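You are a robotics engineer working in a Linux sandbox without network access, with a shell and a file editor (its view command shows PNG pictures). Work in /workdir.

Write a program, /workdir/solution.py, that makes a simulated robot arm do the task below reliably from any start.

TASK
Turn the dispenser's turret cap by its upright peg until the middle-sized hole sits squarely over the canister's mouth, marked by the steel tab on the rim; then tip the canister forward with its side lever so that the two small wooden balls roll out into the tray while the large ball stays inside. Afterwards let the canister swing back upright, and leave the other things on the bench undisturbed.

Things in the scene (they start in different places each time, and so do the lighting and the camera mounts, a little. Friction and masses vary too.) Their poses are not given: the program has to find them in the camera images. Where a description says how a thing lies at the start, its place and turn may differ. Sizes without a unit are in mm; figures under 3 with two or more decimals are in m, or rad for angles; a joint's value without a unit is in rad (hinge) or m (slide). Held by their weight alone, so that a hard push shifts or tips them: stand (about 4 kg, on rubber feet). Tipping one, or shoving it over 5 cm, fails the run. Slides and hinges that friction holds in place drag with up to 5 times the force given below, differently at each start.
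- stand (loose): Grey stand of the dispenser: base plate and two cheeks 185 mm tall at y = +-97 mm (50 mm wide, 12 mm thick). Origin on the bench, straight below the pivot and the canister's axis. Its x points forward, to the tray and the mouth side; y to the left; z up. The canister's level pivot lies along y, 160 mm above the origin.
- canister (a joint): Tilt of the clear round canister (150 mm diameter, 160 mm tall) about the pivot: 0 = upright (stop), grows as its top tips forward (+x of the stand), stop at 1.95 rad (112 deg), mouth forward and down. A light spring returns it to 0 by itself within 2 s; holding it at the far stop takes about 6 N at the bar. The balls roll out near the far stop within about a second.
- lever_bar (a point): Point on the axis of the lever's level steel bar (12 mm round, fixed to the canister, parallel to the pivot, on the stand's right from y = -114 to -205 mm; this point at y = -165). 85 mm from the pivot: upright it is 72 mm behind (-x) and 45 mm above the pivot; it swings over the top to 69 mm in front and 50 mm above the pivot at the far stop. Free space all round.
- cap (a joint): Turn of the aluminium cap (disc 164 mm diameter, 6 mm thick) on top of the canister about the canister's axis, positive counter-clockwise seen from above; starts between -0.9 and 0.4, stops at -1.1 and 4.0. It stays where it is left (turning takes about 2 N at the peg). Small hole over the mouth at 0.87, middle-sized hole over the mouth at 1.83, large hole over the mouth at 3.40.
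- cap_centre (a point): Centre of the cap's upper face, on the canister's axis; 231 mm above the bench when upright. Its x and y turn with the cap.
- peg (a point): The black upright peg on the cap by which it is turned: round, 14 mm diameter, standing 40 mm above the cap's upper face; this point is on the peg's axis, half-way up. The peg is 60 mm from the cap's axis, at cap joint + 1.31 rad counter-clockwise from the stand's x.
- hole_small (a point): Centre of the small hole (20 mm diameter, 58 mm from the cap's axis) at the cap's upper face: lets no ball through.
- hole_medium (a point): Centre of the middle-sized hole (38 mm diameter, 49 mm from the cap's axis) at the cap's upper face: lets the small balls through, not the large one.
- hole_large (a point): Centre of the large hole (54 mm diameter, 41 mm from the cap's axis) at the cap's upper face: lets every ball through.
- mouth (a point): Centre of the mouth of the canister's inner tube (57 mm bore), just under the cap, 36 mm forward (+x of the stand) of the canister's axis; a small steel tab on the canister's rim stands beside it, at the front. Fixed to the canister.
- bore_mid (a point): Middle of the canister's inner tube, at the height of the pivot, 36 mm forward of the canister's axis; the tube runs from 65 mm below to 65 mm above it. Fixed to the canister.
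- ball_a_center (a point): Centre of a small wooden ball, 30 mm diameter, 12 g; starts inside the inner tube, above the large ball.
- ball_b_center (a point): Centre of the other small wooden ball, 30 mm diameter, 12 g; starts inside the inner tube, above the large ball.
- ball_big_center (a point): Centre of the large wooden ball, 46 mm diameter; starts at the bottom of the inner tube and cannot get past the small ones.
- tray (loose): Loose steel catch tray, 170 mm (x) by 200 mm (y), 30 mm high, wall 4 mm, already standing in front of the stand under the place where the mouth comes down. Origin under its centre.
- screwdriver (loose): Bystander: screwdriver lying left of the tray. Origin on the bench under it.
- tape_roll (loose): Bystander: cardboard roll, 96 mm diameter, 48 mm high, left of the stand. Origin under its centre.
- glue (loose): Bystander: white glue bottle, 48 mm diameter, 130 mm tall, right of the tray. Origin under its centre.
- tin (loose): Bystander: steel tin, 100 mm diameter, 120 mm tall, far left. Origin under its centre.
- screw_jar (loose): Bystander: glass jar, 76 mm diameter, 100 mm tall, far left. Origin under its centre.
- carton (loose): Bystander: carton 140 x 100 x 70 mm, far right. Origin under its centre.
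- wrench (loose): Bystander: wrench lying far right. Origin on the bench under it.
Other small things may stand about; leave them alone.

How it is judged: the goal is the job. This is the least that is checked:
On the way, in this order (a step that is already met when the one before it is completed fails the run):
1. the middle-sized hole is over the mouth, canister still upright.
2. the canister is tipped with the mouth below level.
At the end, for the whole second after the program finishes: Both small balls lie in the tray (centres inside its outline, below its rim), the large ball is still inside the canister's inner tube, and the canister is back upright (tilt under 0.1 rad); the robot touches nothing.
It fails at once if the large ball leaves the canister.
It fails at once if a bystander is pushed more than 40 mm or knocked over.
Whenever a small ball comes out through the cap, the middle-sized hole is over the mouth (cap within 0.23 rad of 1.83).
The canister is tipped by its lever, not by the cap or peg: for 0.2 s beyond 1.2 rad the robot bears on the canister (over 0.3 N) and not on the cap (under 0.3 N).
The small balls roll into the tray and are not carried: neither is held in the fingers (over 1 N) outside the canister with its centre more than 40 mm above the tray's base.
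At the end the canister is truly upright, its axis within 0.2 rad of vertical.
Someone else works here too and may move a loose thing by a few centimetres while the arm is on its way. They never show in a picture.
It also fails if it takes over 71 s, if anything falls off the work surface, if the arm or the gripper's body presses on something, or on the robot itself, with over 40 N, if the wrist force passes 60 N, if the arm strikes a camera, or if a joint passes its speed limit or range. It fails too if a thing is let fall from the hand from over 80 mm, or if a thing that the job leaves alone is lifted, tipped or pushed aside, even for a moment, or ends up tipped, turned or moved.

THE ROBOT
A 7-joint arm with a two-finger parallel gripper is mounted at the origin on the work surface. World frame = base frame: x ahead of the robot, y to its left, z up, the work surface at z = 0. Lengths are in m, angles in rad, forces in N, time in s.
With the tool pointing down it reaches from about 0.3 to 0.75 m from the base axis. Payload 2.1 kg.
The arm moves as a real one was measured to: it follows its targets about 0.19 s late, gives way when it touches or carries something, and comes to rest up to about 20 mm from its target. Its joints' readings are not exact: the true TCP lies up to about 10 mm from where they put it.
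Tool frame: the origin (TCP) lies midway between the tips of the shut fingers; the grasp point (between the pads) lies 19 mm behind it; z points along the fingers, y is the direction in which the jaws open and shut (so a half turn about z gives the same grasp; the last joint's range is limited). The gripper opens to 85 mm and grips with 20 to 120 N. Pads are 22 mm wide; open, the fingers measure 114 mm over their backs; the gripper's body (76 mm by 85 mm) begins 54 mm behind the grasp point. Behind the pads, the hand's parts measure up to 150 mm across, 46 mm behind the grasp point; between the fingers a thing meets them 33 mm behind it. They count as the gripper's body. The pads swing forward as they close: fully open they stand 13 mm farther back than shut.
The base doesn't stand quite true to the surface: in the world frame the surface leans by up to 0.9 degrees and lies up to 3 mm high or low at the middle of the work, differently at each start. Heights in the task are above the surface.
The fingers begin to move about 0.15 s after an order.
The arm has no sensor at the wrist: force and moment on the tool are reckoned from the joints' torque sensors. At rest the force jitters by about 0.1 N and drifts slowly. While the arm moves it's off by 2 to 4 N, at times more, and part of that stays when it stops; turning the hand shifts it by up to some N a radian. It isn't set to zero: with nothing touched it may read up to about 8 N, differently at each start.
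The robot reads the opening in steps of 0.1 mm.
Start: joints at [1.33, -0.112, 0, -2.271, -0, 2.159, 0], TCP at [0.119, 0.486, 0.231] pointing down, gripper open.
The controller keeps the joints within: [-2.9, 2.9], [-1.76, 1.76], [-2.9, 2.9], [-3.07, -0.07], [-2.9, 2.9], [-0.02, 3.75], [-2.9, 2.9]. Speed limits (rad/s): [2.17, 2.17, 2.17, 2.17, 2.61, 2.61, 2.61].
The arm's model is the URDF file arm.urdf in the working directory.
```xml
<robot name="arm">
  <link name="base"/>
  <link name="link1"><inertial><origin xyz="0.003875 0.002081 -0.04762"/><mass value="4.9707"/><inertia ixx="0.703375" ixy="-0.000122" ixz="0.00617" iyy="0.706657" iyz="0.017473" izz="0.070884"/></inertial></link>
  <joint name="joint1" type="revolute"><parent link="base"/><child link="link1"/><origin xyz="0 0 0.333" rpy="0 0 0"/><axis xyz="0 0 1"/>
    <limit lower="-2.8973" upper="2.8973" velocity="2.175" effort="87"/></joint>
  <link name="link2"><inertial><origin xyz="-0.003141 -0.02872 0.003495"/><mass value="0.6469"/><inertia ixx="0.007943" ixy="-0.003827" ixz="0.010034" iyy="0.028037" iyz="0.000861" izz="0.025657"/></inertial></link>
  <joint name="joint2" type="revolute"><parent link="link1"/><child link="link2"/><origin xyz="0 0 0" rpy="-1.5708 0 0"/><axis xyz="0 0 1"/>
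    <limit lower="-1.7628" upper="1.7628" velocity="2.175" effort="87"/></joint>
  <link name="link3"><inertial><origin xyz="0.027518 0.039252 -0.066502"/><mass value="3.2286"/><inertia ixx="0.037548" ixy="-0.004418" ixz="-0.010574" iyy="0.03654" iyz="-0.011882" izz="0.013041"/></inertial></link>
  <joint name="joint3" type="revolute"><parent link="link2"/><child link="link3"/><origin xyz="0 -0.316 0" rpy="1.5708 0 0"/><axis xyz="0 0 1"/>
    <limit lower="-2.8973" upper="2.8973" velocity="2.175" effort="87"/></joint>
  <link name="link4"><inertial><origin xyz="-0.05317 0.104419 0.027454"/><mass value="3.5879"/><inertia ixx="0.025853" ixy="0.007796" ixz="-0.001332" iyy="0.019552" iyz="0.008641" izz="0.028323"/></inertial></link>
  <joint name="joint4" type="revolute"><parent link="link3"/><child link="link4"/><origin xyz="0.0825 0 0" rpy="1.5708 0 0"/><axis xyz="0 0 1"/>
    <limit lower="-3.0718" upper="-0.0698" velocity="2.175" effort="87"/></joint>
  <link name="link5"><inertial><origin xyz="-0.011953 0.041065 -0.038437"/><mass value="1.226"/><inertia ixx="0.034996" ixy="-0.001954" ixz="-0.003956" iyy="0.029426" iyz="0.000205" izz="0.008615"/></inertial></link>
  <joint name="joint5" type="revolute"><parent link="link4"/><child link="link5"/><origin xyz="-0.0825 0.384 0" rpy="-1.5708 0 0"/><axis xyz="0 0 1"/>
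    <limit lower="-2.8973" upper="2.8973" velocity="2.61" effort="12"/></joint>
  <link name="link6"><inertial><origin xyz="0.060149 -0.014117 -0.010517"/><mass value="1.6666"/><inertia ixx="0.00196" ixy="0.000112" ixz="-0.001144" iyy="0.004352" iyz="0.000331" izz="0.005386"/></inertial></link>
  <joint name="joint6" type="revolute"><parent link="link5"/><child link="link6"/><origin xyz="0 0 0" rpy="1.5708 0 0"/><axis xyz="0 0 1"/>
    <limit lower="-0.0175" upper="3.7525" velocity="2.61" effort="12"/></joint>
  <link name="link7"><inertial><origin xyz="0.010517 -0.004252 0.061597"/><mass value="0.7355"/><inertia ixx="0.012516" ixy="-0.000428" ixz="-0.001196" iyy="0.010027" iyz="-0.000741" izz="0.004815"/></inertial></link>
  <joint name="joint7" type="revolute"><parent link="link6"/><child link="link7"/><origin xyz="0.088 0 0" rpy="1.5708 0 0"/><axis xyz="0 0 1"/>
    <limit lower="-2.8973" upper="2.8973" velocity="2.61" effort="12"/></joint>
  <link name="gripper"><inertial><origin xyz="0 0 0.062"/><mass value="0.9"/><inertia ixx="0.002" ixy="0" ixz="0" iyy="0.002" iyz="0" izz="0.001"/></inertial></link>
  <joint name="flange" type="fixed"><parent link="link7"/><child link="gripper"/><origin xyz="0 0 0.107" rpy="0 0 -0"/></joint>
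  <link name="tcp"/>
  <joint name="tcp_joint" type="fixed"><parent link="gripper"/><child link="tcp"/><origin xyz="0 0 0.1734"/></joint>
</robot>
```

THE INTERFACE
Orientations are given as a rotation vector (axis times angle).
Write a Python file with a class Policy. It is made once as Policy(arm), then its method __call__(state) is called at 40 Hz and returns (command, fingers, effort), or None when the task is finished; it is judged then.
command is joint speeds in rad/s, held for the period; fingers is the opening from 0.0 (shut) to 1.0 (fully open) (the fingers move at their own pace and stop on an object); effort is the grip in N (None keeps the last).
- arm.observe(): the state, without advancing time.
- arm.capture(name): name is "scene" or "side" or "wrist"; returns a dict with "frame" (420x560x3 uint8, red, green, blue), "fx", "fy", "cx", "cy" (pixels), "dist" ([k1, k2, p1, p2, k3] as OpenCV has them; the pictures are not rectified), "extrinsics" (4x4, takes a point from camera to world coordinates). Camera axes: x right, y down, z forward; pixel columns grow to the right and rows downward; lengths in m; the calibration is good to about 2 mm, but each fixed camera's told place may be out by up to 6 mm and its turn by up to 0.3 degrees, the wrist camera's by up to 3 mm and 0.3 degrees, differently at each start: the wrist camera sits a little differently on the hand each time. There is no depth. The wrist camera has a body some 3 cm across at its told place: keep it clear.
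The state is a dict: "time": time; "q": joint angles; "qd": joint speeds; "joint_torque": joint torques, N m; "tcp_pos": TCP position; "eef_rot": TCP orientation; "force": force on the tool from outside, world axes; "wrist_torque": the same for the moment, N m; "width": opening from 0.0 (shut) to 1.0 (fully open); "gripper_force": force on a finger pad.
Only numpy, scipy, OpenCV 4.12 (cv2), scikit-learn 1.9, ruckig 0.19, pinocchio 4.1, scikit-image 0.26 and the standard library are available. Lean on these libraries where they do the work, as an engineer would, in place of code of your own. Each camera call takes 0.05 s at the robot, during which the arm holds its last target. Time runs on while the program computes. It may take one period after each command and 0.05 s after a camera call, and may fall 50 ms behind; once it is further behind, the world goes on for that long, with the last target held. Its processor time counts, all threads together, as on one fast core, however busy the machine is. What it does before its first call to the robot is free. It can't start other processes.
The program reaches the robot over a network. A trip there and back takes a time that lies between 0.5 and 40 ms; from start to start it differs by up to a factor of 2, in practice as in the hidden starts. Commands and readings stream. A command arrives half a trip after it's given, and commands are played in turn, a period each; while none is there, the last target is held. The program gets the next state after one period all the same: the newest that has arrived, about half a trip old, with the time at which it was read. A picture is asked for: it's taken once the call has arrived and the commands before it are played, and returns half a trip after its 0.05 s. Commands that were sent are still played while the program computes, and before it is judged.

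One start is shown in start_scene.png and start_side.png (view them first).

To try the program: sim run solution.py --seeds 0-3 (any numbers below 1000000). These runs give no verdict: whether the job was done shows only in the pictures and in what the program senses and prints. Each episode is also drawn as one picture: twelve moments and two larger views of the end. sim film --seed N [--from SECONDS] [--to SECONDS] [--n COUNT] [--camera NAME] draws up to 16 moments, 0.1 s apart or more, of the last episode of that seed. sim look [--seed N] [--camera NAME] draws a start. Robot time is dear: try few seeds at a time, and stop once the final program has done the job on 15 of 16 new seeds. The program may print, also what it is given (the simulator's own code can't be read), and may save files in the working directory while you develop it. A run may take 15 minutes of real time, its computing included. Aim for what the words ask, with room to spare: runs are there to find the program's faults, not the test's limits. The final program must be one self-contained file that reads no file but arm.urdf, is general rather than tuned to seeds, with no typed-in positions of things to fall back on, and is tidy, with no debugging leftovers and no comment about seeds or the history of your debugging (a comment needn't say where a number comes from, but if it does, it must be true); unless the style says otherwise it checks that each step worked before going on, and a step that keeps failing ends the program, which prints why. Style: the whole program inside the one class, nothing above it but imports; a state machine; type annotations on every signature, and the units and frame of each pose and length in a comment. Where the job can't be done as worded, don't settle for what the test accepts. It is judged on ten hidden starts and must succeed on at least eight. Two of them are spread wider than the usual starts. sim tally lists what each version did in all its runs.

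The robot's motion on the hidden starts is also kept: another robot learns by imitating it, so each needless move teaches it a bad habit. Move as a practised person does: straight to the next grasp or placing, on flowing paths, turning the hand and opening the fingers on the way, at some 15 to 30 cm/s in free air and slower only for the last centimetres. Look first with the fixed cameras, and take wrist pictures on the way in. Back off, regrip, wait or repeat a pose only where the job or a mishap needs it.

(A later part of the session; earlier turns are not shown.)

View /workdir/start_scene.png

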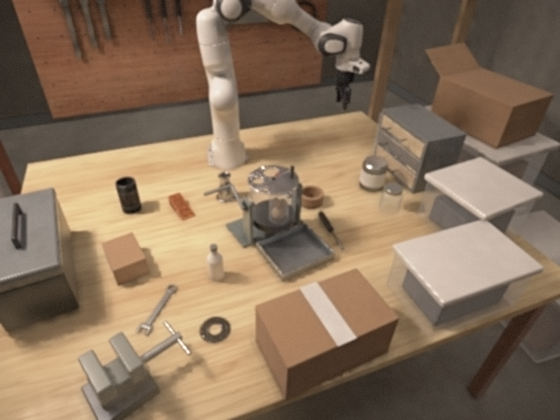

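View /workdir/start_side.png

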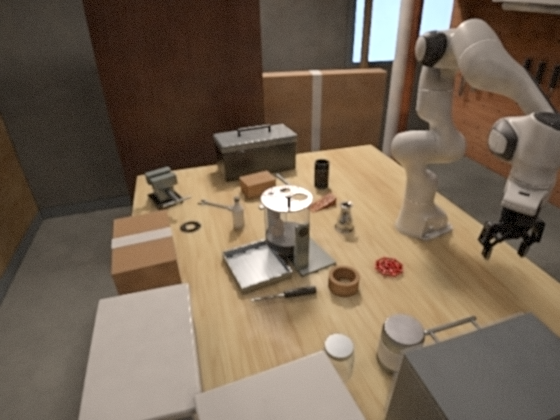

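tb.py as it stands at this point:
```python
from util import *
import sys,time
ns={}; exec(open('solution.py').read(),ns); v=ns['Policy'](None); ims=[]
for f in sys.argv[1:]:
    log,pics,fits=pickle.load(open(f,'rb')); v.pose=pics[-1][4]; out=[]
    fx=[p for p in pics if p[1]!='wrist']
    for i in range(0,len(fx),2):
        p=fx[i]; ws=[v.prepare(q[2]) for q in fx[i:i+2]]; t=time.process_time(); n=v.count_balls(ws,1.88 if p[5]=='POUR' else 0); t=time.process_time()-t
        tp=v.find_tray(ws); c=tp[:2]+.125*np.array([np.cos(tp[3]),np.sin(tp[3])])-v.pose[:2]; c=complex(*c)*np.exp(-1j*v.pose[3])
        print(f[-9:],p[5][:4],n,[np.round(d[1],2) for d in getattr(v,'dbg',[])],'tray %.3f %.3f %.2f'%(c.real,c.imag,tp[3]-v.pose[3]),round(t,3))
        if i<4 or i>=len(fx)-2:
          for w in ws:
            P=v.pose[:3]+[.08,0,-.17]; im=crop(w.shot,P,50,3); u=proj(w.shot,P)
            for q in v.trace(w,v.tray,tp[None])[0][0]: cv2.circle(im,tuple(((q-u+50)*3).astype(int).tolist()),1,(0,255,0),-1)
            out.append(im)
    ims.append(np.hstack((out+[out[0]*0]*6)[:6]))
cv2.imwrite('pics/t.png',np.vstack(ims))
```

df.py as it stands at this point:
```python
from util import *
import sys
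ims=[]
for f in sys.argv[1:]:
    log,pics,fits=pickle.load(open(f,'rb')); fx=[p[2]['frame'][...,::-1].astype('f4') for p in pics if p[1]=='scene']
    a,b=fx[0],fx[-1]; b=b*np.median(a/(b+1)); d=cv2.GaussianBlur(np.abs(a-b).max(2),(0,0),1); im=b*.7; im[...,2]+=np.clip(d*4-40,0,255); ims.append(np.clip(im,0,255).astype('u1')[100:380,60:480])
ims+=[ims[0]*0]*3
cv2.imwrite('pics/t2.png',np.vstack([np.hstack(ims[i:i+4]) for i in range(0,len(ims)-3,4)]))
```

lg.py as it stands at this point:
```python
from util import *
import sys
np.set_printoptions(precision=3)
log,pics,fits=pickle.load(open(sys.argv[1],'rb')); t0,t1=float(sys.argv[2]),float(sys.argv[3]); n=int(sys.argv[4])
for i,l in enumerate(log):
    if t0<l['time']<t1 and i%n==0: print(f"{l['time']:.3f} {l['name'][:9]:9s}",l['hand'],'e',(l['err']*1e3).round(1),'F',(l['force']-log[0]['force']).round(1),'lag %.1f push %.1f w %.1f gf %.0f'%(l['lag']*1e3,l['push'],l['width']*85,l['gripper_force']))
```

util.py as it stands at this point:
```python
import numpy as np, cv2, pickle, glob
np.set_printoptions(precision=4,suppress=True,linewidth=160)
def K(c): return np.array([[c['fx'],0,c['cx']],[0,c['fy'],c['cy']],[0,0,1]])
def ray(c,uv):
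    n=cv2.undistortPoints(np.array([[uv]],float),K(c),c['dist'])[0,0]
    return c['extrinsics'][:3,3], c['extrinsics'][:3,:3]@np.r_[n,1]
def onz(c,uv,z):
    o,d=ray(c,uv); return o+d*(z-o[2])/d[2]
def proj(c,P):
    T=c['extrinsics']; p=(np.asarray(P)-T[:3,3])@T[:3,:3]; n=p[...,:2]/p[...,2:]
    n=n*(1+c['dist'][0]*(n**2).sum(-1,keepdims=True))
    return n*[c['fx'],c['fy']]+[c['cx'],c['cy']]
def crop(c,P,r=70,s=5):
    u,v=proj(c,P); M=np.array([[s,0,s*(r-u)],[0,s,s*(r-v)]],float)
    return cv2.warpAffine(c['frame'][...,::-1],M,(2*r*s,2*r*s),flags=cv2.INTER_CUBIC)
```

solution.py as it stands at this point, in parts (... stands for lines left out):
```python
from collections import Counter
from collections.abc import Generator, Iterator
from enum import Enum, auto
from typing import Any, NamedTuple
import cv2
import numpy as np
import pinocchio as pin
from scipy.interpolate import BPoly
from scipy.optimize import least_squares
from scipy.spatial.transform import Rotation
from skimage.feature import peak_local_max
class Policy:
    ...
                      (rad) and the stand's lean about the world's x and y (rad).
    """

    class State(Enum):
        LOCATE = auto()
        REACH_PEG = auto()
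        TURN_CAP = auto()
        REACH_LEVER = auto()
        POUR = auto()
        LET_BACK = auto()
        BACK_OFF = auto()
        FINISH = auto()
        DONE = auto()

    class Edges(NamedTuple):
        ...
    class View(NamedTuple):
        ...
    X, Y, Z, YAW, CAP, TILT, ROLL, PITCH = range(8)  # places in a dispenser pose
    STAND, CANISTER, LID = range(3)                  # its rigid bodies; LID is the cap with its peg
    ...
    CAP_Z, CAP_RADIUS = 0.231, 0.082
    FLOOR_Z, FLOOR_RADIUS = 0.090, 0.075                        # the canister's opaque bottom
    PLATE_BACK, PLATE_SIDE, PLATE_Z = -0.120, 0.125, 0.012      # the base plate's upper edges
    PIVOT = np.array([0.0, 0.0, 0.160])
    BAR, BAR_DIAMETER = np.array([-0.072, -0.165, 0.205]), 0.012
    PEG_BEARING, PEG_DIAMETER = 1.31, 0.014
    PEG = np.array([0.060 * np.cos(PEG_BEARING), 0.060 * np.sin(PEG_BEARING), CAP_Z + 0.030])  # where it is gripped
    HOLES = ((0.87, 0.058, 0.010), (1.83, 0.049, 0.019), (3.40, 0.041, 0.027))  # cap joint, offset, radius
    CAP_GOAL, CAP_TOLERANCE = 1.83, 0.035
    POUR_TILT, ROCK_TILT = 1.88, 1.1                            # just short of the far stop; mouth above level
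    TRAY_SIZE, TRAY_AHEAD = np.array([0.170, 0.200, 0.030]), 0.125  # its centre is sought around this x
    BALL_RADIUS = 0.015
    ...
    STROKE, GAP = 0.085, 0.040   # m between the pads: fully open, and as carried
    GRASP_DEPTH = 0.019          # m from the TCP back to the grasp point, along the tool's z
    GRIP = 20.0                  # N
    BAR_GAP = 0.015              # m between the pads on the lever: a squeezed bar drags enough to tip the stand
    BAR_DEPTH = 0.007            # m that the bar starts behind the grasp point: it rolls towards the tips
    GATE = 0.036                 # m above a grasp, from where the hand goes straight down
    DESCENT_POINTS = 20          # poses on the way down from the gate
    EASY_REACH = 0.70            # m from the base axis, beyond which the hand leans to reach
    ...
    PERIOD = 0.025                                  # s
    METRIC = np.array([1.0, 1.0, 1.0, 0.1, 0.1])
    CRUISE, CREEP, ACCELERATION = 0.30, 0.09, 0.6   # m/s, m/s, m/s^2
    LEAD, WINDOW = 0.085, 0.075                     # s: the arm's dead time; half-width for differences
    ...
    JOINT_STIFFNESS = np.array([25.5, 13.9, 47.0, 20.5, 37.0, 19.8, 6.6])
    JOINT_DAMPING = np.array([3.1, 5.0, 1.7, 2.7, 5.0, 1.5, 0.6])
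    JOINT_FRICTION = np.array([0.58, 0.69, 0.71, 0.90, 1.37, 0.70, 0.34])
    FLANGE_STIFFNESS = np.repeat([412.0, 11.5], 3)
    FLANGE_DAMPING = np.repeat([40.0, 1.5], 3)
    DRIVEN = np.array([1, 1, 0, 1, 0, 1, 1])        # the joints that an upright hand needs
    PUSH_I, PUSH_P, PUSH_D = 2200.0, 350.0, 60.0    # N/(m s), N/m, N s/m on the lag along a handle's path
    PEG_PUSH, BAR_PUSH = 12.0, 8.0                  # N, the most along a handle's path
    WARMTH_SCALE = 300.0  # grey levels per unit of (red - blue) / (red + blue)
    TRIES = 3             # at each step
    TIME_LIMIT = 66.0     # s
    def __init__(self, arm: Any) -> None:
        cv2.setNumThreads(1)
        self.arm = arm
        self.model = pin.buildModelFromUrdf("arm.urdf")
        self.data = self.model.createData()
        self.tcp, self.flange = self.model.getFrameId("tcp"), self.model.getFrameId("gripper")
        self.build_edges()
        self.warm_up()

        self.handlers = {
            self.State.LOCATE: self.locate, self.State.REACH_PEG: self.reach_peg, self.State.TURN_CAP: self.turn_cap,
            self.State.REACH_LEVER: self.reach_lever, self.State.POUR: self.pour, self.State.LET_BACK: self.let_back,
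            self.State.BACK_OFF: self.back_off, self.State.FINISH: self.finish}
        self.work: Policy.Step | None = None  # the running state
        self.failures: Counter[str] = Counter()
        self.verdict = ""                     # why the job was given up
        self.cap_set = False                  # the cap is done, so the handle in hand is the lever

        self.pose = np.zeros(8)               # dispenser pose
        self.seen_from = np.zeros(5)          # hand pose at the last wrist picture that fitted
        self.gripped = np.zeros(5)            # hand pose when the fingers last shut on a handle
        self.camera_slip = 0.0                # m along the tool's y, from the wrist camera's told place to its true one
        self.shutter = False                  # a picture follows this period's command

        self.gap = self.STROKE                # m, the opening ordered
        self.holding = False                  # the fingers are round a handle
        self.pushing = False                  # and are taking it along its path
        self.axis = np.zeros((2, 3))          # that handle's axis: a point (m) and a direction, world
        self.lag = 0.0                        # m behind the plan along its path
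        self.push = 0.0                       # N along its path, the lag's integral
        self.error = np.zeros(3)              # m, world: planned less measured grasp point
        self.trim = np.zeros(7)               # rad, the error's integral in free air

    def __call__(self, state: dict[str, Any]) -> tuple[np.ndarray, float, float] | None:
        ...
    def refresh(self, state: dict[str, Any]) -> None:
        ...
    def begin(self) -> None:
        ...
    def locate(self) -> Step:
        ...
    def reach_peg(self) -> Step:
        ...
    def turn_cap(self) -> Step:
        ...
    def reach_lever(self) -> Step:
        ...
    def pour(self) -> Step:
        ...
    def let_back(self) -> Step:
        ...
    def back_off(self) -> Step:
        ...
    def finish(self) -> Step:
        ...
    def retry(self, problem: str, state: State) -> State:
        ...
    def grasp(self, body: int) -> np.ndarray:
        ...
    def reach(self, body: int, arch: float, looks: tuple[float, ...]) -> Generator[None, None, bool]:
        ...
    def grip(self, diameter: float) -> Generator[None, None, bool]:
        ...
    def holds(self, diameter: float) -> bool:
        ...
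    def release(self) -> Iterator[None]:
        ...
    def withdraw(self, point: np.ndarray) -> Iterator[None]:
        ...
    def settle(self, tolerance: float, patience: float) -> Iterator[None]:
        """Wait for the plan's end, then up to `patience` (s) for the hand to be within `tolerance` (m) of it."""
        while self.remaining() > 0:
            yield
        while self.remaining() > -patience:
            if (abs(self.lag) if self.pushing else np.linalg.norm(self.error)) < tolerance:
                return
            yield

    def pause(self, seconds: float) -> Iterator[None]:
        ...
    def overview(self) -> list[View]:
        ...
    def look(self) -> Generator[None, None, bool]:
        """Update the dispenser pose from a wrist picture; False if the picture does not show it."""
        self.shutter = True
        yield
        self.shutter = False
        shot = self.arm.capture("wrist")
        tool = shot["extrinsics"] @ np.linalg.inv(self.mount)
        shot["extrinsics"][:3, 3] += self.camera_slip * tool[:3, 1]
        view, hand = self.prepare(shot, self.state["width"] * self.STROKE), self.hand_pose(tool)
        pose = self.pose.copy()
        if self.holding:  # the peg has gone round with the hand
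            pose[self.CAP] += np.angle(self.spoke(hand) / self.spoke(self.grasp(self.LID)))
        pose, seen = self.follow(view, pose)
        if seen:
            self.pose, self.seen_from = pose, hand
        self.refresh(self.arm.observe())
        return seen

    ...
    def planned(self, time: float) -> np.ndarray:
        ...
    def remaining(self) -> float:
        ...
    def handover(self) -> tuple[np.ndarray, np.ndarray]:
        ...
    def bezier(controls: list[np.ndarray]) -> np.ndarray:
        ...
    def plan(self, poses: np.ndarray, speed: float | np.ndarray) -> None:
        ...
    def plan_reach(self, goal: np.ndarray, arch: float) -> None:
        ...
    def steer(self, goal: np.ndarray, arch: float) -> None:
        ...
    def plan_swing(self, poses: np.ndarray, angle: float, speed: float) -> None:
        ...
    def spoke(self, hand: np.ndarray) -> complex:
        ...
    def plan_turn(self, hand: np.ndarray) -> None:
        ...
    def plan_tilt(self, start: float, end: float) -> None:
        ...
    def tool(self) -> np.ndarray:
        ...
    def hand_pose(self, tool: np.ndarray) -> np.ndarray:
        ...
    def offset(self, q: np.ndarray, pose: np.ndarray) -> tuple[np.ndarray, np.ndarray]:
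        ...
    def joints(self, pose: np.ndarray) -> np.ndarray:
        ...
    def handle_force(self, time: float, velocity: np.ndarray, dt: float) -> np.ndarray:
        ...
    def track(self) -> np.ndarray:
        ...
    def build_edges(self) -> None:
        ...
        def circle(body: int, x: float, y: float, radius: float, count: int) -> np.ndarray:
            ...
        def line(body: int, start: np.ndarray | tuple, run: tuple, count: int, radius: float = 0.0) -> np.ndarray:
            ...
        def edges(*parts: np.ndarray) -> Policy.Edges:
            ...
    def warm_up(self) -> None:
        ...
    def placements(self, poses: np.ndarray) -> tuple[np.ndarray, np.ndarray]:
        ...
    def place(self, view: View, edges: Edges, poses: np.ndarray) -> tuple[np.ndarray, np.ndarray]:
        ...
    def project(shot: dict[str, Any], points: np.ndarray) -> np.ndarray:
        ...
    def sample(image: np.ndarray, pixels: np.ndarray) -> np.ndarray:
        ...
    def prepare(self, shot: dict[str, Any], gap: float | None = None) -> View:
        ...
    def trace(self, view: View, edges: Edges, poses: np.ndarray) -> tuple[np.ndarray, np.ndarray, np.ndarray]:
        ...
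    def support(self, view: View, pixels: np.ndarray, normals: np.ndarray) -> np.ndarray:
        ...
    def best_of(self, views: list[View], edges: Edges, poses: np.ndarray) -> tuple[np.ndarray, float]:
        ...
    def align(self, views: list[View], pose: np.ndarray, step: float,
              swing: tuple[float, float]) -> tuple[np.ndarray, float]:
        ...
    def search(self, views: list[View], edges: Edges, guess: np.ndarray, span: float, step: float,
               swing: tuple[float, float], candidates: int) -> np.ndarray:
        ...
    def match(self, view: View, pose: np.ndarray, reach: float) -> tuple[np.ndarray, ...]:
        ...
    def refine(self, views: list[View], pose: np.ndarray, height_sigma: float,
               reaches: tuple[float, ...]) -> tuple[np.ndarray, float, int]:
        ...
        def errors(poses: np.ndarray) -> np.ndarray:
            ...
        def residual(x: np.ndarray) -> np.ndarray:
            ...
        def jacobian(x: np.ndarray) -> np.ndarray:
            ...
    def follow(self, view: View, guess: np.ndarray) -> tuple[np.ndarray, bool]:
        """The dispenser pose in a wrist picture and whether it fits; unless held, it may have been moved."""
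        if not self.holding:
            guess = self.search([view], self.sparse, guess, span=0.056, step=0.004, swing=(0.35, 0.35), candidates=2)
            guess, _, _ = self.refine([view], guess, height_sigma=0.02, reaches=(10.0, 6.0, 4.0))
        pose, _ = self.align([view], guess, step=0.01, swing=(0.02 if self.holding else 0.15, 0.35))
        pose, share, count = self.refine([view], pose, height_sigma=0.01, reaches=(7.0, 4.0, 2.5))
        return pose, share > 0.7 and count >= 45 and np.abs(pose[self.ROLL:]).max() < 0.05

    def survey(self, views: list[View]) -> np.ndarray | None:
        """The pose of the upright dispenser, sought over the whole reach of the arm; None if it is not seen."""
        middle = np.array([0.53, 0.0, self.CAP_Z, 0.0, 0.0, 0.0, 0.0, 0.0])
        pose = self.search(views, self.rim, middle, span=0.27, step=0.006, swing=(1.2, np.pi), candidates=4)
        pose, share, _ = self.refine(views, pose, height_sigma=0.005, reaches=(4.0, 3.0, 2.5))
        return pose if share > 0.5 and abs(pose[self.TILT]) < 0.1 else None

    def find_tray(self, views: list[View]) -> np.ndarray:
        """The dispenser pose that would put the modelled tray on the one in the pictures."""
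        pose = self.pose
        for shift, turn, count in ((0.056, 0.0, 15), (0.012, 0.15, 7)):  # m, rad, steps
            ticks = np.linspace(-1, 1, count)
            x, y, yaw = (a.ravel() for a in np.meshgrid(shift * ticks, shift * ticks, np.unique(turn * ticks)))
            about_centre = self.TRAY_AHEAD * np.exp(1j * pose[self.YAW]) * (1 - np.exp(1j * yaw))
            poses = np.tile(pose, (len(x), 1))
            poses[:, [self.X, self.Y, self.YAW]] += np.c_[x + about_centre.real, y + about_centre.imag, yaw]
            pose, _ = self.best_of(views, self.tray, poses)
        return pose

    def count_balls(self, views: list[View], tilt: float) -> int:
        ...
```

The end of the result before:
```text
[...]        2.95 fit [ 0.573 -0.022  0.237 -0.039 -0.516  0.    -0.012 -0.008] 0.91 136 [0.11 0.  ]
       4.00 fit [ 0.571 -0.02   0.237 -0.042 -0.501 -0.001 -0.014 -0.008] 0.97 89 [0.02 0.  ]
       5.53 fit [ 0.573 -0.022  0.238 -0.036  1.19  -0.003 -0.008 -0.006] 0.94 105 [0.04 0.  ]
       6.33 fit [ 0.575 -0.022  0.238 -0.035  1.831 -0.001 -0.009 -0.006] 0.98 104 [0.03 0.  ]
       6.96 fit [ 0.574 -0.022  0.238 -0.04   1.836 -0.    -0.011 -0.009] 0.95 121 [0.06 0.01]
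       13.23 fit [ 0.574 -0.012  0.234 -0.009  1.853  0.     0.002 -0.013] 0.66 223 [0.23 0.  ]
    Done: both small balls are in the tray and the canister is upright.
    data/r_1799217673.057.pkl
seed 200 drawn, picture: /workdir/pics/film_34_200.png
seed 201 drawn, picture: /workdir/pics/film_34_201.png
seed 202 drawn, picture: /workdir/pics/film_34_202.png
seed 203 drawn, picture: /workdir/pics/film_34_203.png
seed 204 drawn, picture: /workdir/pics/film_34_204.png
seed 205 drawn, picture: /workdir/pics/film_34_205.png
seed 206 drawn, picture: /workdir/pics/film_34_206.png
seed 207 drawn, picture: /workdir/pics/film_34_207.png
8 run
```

```bash
cd /workdir; python tb.py data/r_* | cut -c1-17,18-70| tr '\n' ';'; python df.py data/r_*; echo; python lg.py data/r_1799217612.582.pkl 3.7 7.3 4; python - <<'E'
from util import *
ns={}; exec(open('solution.py').read(),ns); v=ns['Policy'](None)
for f in sorted(glob.glob('data/r_*'))+sorted(glob.glob('data/old/r_*'))[-8:]:
    log,pics,fits=pickle.load(open(f,'rb')); o=[]
    for st in ('locate','POUR','FINISH'):
        ws=[v.prepare(p[2]) for p in pics if p[1]!='wrist' and p[5]==st][:2]
        p=v.search(ws,v.rim,np.array([.53,0,.231,0,0,0,0,0]),.27,.006,(1.2,np.pi),4); p,sh,_=v.refine(ws,p,.005,(4.,3.,2.5)); o+=[sh,np.mean([v.refine([w],p,.005,(4.,2.5))[1] for w in ws])]
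    L=[l for l in log if l['name']=='POUR']; F0=[l for l in log if l['name']=='REACH_LEVER'][-8]['force']
    print(np.round(o,2),'pour Fh max %.1f push max %.1f end lag %.1f'%(max(np.linalg.norm((l['force']-F0)[:2]) for l in L),max(l['push'] for l in L),L[-1]['lag']*1e3), 'cap push %.1f'%max(l['push'] for l in log if l['name']=='TURN_CAP'))
E
```

View /workdir/pics/t.png

View /workdir/pics/t2.png

```text
2.582.pkl loca 0 [] tray 0.118 -0.011 0.10 0.027;2.582.pkl POUR 2 [] tray 0.118 -0.011 0.10 0.039;2.582.pkl FINI 2 [] tray 0.122 -0.012 0.05 0.027;4.156.pkl loca 0 [] tray 0.130 0.020 0.00 0.029;4.156.pkl POUR 2 [] tray 0.128 0.016 0.00 0.029;4.156.pkl FINI 2 [] tray 0.130 0.020 0.00 0.026;4.503.pkl loca 0 [] tray 0.122 0.039 -0.05 0.028;4.503.pkl POUR 2 [] tray 0.123 0.043 -0.05 0.026;4.503.pkl FINI 2 [] tray 0.129 0.037 0.00 0.026;6.267.pkl loca 1 [] tray 0.119 0.011 0.05 0.028;6.267.pkl POUR 2 [] tray 0.111 0.014 0.00 0.026;6.267.pkl FINI 2 [] tray 0.119 0.015 0.05 0.026;4.669.pkl loca 0 [] tray 0.109 -0.000 0.00 0.025;4.669.pkl POUR 1 [] tray 0.109 -0.000 0.00 0.027;4.669.pkl POUR 2 [] tray 0.109 -0.004 0.00 0.025;4.669.pkl FINI 2 [] tray 0.109 -0.000 0.00 0.026;9.396.pkl loca 1 [] tray 0.112 -0.001 -0.05 0.026;9.396.pkl POUR 2 [] tray 0.112 -0.001 -0.05 0.027;9.396.pkl FINI 2 [] tray 0.112 -0.001 -0.05 0.028;2.318.pkl loca 0 [] tray 0.125 -0.008 0.05 0.027;2.318.pkl POUR 2 [] tray 0.121 -0.012 0.05 0.027;2.318.pkl FINI 2 [] tray 0.125 -0.008 0.05 0.028;3.057.pkl loca 0 [] tray 0.125 0.012 0.00 0.027;3.057.pkl POUR 2 [] tray 0.121 0.008 -0.05 0.028;3.057.pkl FINI 2 [] tray 0.125 0.012 0.00 0.033;
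3.733 REACH_PEG [ 0.588  0.094  0.263 -0.874  0.002] e [ 0.1  1.  -0.4] F [ 0.7 -1.  -0.2] lag 0.0 push 0.0 w 15.5 gf 0
3.892 TURN_CAP  [ 0.588  0.095  0.263 -0.873  0.004] e [-0.5  0.2 -0.6] F [ 3.2 -1.5 -1.7] lag 0.5 push 0.1 w 12.2 gf 22
3.992 TURN_CAP  [ 0.588  0.095  0.263 -0.87   0.003] e [-0.5  0.2 -0.5] F [ 3.3 -1.3 -1.6] lag 0.5 push 0.2 w 12.2 gf 22
4.092 TURN_CAP  [ 0.588  0.095  0.263 -0.848  0.004] e [-1.6  1.2 -0.6] F [ 3.5 -3.1 -2. ] lag 1.9 push 0.5 w 12.2 gf 22
4.192 TURN_CAP  [ 0.587  0.097  0.263 -0.791  0.004] e [-3.3  2.3 -0.5] F [ 3.2 -3.7  0.3] lag 3.9 push 1.2 w 12.2 gf 22
4.292 TURN_CAP  [ 0.582  0.102  0.263 -0.676  0.003] e [-3.8  1.5 -0.5] F [ 4.2 -2.8  0. ] lag 3.9 push 2.1 w 12.2 gf 22
4.392 TURN_CAP  [ 0.576  0.108  0.263 -0.527  0.003] e [-4.2  0.6 -0.6] F [ 4.9 -1.7  1.1] lag 3.9 push 2.9 w 12.2 gf 22
4.492 TURN_CAP  [ 0.568  0.113  0.263 -0.377  0.003] e [-3.9 -0.6 -0.6] F [5.5 0.1 0.8] lag 3.4 push 3.7 w 12.2 gf 22
4.592 TURN_CAP  [ 0.559  0.117  0.263 -0.228  0.002] e [-3.5 -1.7 -0.6] F [ 6.5  0.2 -0.8] lag 3.0 push 4.4 w 12.2 gf 22
4.692 TURN_CAP  [ 0.55   0.12   0.263 -0.079  0.001] e [-3.1 -2.6 -0.6] F [ 6.9  1.1 -1. ] lag 2.8 push 5.0 w 12.2 gf 22
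4.792 TURN_CAP  [0.541 0.121 0.263 0.069 0.001] e [-2.5 -3.4 -0.5] F [ 7.7  4.  -1.7] lag 2.7 push 5.6 w 12.2 gf 22
4.892 TURN_CAP  [0.531 0.12  0.263 0.217 0.   ] e [-1.8 -4.  -0.4] F [ 6.8  6.  -1.7] lag 2.5 push 6.2 w 12.2 gf 22
4.992 TURN_CAP  [0.522 0.118 0.263 0.365 0.001] e [-1.  -4.5 -0.4] F [ 7.5  6.6 -1.8] lag 2.4 push 6.7 w 12.2 gf 23
5.092 TURN_CAP  [0.514 0.115 0.263 0.513 0.001] e [-0.3 -4.8 -0.3] F [ 6.2  6.3 -2.4] lag 2.5 push 7.3 w 12.2 gf 23
5.192 TURN_CAP  [0.506 0.111 0.263 0.662 0.002] e [ 0.6 -4.9 -0.3] F [ 5.5  8.4 -1.1] lag 2.4 push 7.8 w 12.2 gf 23
5.292 TURN_CAP  [0.498 0.105 0.263 0.81  0.003] e [ 1.3 -4.7 -0.2] F [ 5.4  8.6 -0.5] lag 2.4 push 8.3 w 12.2 gf 24
5.392 TURN_CAP  [0.492 0.098 0.263 0.958 0.004] e [ 1.9 -4.2 -0.2] F [ 4.4 11.7 -0.9] lag 2.2 push 8.8 w 12.2 gf 24
5.492 TURN_CAP  [0.487 0.09  0.263 1.105 0.006] e [ 2.4 -3.8 -0.2] F [ 3.2 12.6 -0.6] lag 2.2 push 9.3 w 12.2 gf 25
5.642 TURN_CAP  [0.481 0.076 0.263 1.324 0.008] e [ 3.1 -1.7 -0.2] F [ 0.9 12.1 -0.3] lag 1.0 push 9.8 w 12.2 gf 25
5.742 TURN_CAP  [0.48  0.067 0.263 1.448 0.008] e [ 2.8 -0.8 -0.1] F [-0.7 10.6  0.4] lag 0.6 push 9.9 w 12.2 gf 25
5.842 TURN_CAP  [0.479 0.06  0.263 1.565 0.008] e [ 2.1  0.3 -0.3] F [-0.7  9.1  1. ] lag -0.3 push 10.0 w 12.2 gf 24
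5.942 TURN_CAP  [0.48  0.055 0.263 1.629 0.008] e [ 1.   2.  -0.3] F [-0.6  9.  -0.2] lag -1.9 push 9.7 w 12.2 gf 24
6.042 TURN_CAP  [0.48  0.053 0.263 1.675 0.008] e [ 0.6  1.2 -0.4] F [-1.   8.2  0.1] lag -1.1 push 9.3 w 12.2 gf 24
6.142 TURN_CAP  [0.48  0.051 0.263 1.704 0.008] e [ 0.2  1.1 -0.4] F [-1.4  8.1 -0.2] lag -1.0 push 9.1 w 12.2 gf 24
6.242 TURN_CAP  [0.481 0.05  0.263 1.712 0.007] e [ 0.2  1.4 -0.4] F [-1.4  7.5 -0.8] lag -1.3 push 8.8 w 12.2 gf 23
6.342 TURN_CAP  [0.481 0.05  0.263 1.712 0.007] e [ 0.1  1.4 -0.4] F [-1.5  7.4 -0.7] lag -1.3 push 8.5 w 12.2 gf 23
6.442 TURN_CAP  [0.481 0.05  0.263 1.712 0.007] e [ 0.2  1.4 -0.4] F [-1.6  7.5 -0.7] lag -1.3 push 8.2 w 12.2 gf 23
6.542 TURN_CAP  [0.481 0.05  0.263 1.712 0.008] e [ 0.2  1.4 -0.3] F [-1.4  7.5 -0.7] lag -1.3 push 7.9 w 12.2 gf 23
6.642 TURN_CAP  [0.481 0.05  0.263 1.712 0.007] e [ 0.2  1.4 -0.4] F [-1.5  7.4 -0.6] lag -1.3 push 7.6 w 12.2 gf 23
6.742 TURN_CAP  [0.481 0.05  0.263 1.712 0.007] e [ 0.2  1.4 -0.4] F [-1.5  7.5 -0.7] lag -1.3 push 7.3 w 12.2 gf 23
6.892 TURN_CAP  [0.481 0.05  0.263 1.712 0.007] e [ 0.2  1.4 -0.4] F [-1.5  7.5 -0.7] lag -1.3 push 0.0 w 12.2 gf 23
6.992 TURN_CAP  [0.48  0.051 0.263 1.713 0.007] e [ 0.2  0.7 -0.4] F [ 0.2 -1.2 -0.1] lag -1.3 push 0.0 w 12.2 gf 23
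7.092 REACH_LEV [0.48  0.051 0.263 1.713 0.008] e [ 0.3  0.7 -0.2] F [-1.9 -0.1 -1.7] lag -1.3 push 0.0 w 21.6 gf 0
7.192 REACH_LEV [0.48  0.051 0.263 1.711 0.007] e [ 0.2  0.7 -0.1] F [-1.5 -0.5 -1.2] lag -1.3 push 0.0 w 36.5 gf 0
7.292 REACH_LEV [0.481 0.05  0.263 1.709 0.007] e [ 0.4 -0.3  0.6] F [-1.6  0.3 -0.9] lag -1.3 push 0.0 w 40.0 gf 0
[0.83 0.85 0.31 0.32 0.74 0.79] pour Fh max 7.9 push max 6.3 end lag -0.6 cap push 10.0
[0.84 0.84 0.35 0.38 0.8  0.81] pour Fh max 8.5 push max 6.2 end lag 0.5 cap push 4.5
[0.86 0.9  0.36 0.39 0.8  0.81] pour Fh max 8.4 push max 6.6 end lag -1.9 cap push 6.0
[0.81 0.83 0.33 0.35 0.74 0.77] pour Fh max 7.9 push max 6.7 end lag -0.3 cap push 8.5
[0.81 0.82 0.33 0.33 0.8  0.82] pour Fh max 6.6 push max 6.8 end lag -0.4 cap push 3.2
[0.63 0.78 0.41 0.42 0.59 0.76] pour Fh max 9.4 push max 6.6 end lag -0.9 cap push 3.7
[0.82 0.84 0.36 0.37 0.84 0.84] pour Fh max 7.3 push max 6.6 end lag -1.3 cap push 5.7
[0.69 0.77 0.31 0.34 0.66 0.77] pour Fh max 8.2 push max 6.5 end lag -1.0 cap push 4.8
[0.8  0.8  0.45 0.5  0.8  0.79] pour Fh max 6.6 push max 6.2 end lag 0.6 cap push 6.4
[0.72 0.79 0.33 0.36 0.71 0.8 ] pour Fh max 10.3 push max 6.5 end lag -1.1 cap push 4.5
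[0.81 0.8  0.38 0.4  0.79 0.77] pour Fh max 8.0 push max 6.3 end lag -0.3 cap push 4.5
[0.71 0.83 0.4  0.41 0.67 0.76] pour Fh max 8.8 push max 6.3 end lag 0.4 cap push 7.5
[0.73 0.76 0.35 0.35 0.64 0.67] pour Fh max 9.5 push max 6.3 end lag 0.3 cap push 3.9
[0.85 0.84 0.36 0.4  0.9  0.9 ] pour Fh max 7.7 push max 6.6 end lag -0.1 cap push 7.6
[0.85 0.84 0.33 0.33 0.82 0.8 ] pour Fh max 8.1 push max 6.1 end lag -0.2 cap push 3.1
[0.83 0.84 0.34 0.34 0.8  0.8 ] pour Fh max 7.4 push max 6.6 end lag -0.3 cap push 5.6
```

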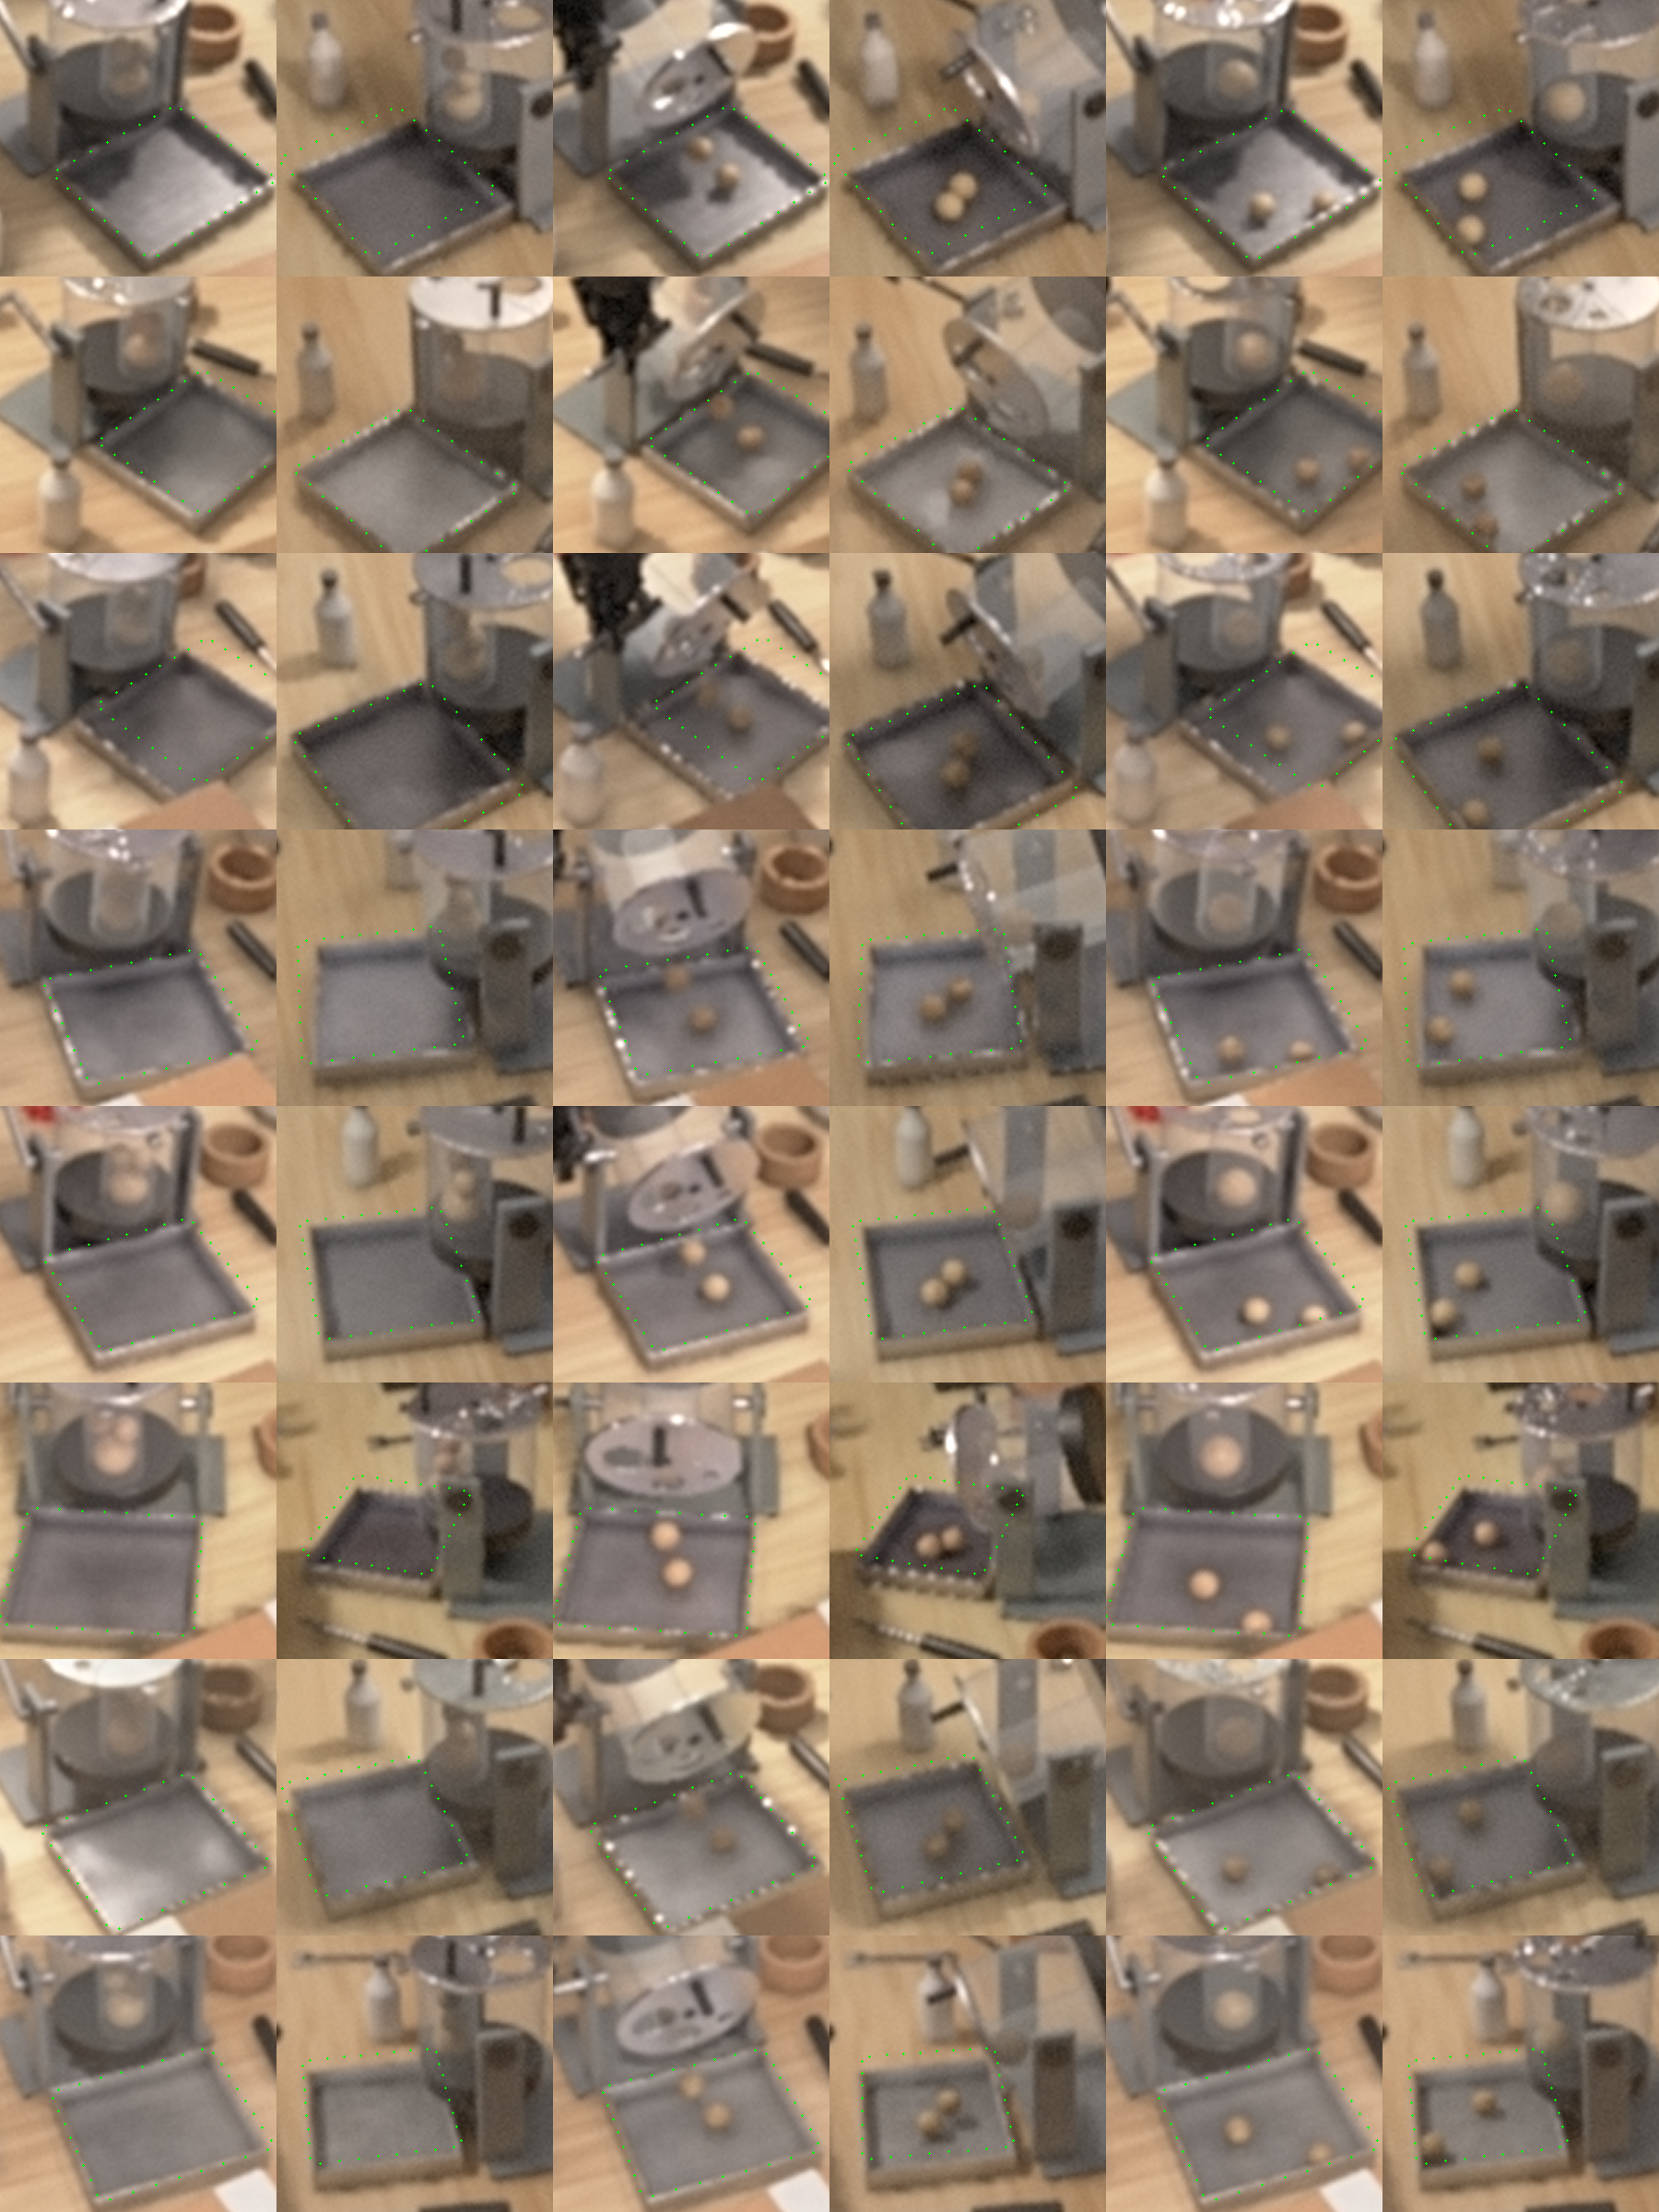

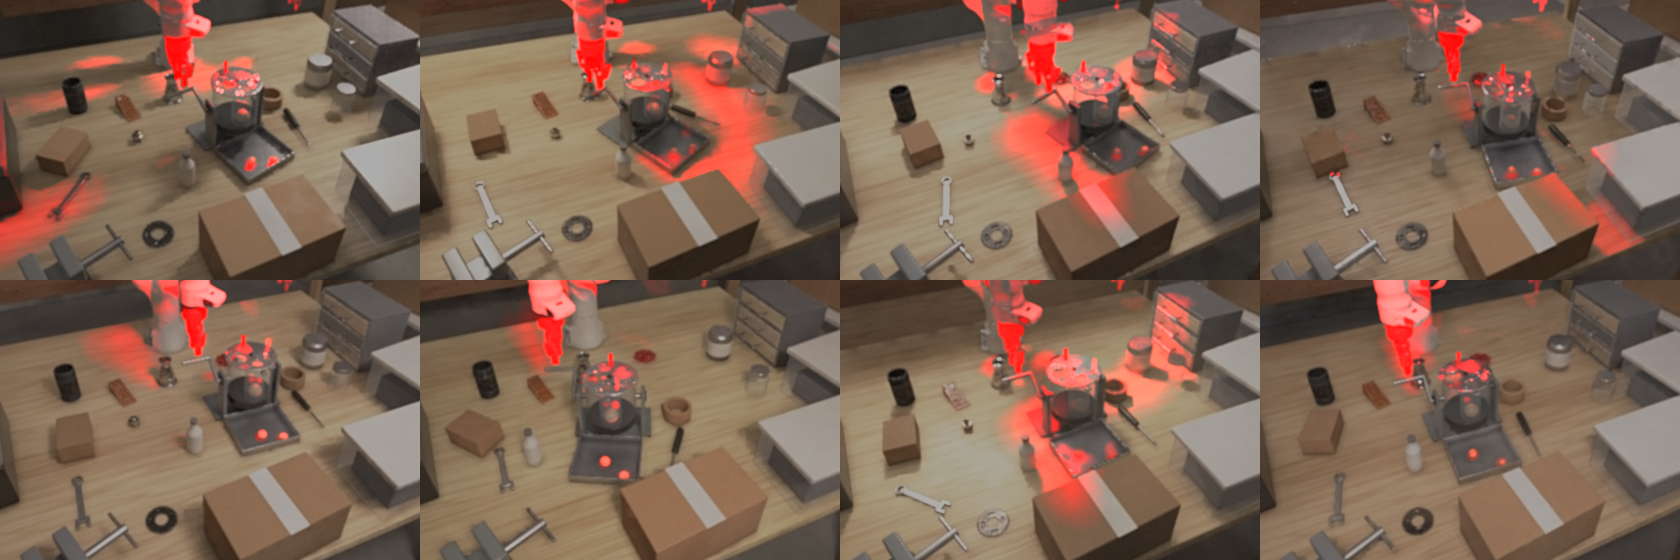

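```bash
cd /workdir; python - <<'E'
s=open('solution.py').read()
def rep(a,b):
    global s
    assert s.count(a)==1,a
    s=s.replace(a,b)
rep(" and np.abs(pose[self.ROLL:]).max() < 0.05","")
rep("""        pose, share, _ = self.refine(views, pose, height_sigma=0.005, reaches=(4.0, 3.0, 2.5))
        return pose if share > 0.5 and abs(pose[self.TILT]) < 0.1 else None
""","""        pose, _, _ = self.refine(views, pose, height_sigma=0.005, reaches=(4.0, 2.5))
        shares = [self.refine([view], pose, 0.005, (4.0, 2.5))[1] for view in views]  # the cameras disagree a little
        return pose if np.mean(shares) > 0.55 and abs(pose[self.TILT]) < 0.1 else None
""")
rep("""        pose = self.pose
        for shift""","""        pose = np.r_[self.pose[:2], self.CAP_Z, self.pose[self.YAW], np.zeros(4)]
        for shift""")
rep("(abs(self.lag) if self.pushing else","(self.lag * np.sign(self.push) if self.pushing else")
rep('''then up to `patience` (s) for the hand to be within `tolerance` (m) of it."""''','''then up to `patience` (s) while the hand is over `tolerance` (m) short."""''')
open('solution.py','w').write(s)
E
python tb.py data/r_* | cut -c11-17,20-42| tr '\n' ';'; echo; python - <<'E'
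from util import *
R=[]
for f in sorted(glob.glob('data/r_*')):
    log,pics,fits=pickle.load(open(f,'rb')); yaw=pics[-1][4][3]; c,s=np.cos(yaw),np.sin(yaw)
    L=[l for l in log if l['name']=='POUR']; F0=[l for l in log if l['name']=='REACH_LEVER'][-8]['force']
    R.append([[l['time']-L[0]['time'],-(l['force']-F0)@[c,s,0],(l['force']-F0)[2],l['err'][2]*1e3,l['push'],l['gripper_force']] for l in L[:72]])
R=np.array(R); np.set_printoptions(precision=1)
for i in range(0,72,3): print(R[:,i].mean(0),'Fx max',R[:,i:i+3,1].mean(1).max().round(1),'ez min',R[:,i,3].min().round(1))
E
```

```text
loca 0  tray 0.120 -0.003 0.05;POUR 2  tray 0.119 -0.007 0.10;FINI 2  tray 0.120 -0.003 0.05;loca 0  tray 0.132 0.014 0.00 ;POUR 2  tray 0.132 0.014 0.00 ;FINI 2  tray 0.133 0.018 0.00 ;loca 0  tray 0.120 0.010 -0.05;POUR 2  tray 0.120 0.010 -0.05;FINI 2  tray 0.124 0.009 -0.05;loca 0  tray 0.116 0.007 0.00 ;POUR 2  tray 0.117 0.003 0.00 ;FINI 2  tray 0.116 0.007 0.00 ;loca 0  tray 0.109 -0.000 -0.0;POUR 1  tray 0.109 -0.000 -0.0;POUR 2  tray 0.109 -0.000 -0.0;FINI 2  tray 0.109 -0.000 -0.0;loca 0  tray 0.112 -0.001 -0.0;POUR 2  tray 0.118 -0.003 -0.0;FINI 2  tray 0.118 -0.003 -0.0;loca 0  tray 0.125 -0.008 0.05;POUR 2  tray 0.125 -0.012 0.05;FINI 2  tray 0.125 -0.008 0.05;loca 0  tray 0.125 0.012 0.00 ;POUR 2  tray 0.125 0.008 0.00 ;FINI 2  tray 0.125 0.008 0.00 ;
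[ 0.   1.9  1.9 -0.   0.1 22. ] Fx max 2.9 ez min -0.6
[ 0.1  1.7  2.  -0.1  0.5 22. ] Fx max 2.8 ez min -0.7
[ 0.2  1.9  0.4 -0.2  0.8 21.9] Fx max 1.6 ez min -0.8
[ 0.2  0.6 -0.8 -0.   1.1  0.2] Fx max 1.9 ez min -0.7
[ 0.3  1.9 -2.1 -0.   1.4  0.8] Fx max 3.5 ez min -0.8
[ 0.4  3.8 -2.6  0.9  2.   1.2] Fx max 6.0 ez min 0.2
[ 0.5  5.7 -1.5  1.   2.7  2.3] Fx max 6.9 ez min 0.1
[ 0.5  4.1 -1.6 -0.3  3.3  1.8] Fx max 7.4 ez min -1.3
[ 0.6  4.8 -0.5 -0.9  3.8  2.1] Fx max 7.7 ez min -1.7
[ 0.7  5.7  0.1 -1.   4.4  2.7] Fx max 6.8 ez min -1.5
[ 0.8  6.3  0.3 -1.6  4.9  2.9] Fx max 7.8 ez min -1.9
[ 0.8  6.4  1.1 -2.2  5.2  2.9] Fx max 7.7 ez min -2.7
[ 0.9  6.9  1.8 -2.4  5.5  3.1] Fx max 8.4 ez min -2.9
[ 1.   7.   2.7 -2.6  5.8  3.2] Fx max 9.0 ez min -3.4
[ 1.   6.9  3.2 -2.8  6.1  3.2] Fx max 7.9 ez min -3.7
[ 1.1  6.7  3.9 -2.8  6.2  3.2] Fx max 7.8 ez min -3.9
[ 1.2  6.9  3.9 -2.9  6.4  3.3] Fx max 7.8 ez min -4.0
[ 1.3  6.6  3.8 -2.9  6.5  3.1] Fx max 7.4 ez min -4.1
[ 1.4  6.6  4.  -2.7  6.5  2.9] Fx max 8.2 ez min -3.9
[ 1.4  5.9  4.1 -2.2  6.5  2.7] Fx max 7.3 ez min -3.5
[ 1.5  5.5  4.5 -1.8  6.3  2.5] Fx max 6.7 ez min -3.2
[ 1.6  5.   4.2 -1.6  6.1  2.4] Fx max 5.7 ez min -3.0
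[ 1.7  4.4  4.1 -1.4  5.9  2.2] Fx max 5.3 ez min -2.4
[ 1.7  4.2  3.8 -1.   5.7  2.1] Fx max 5.0 ez min -1.7
```

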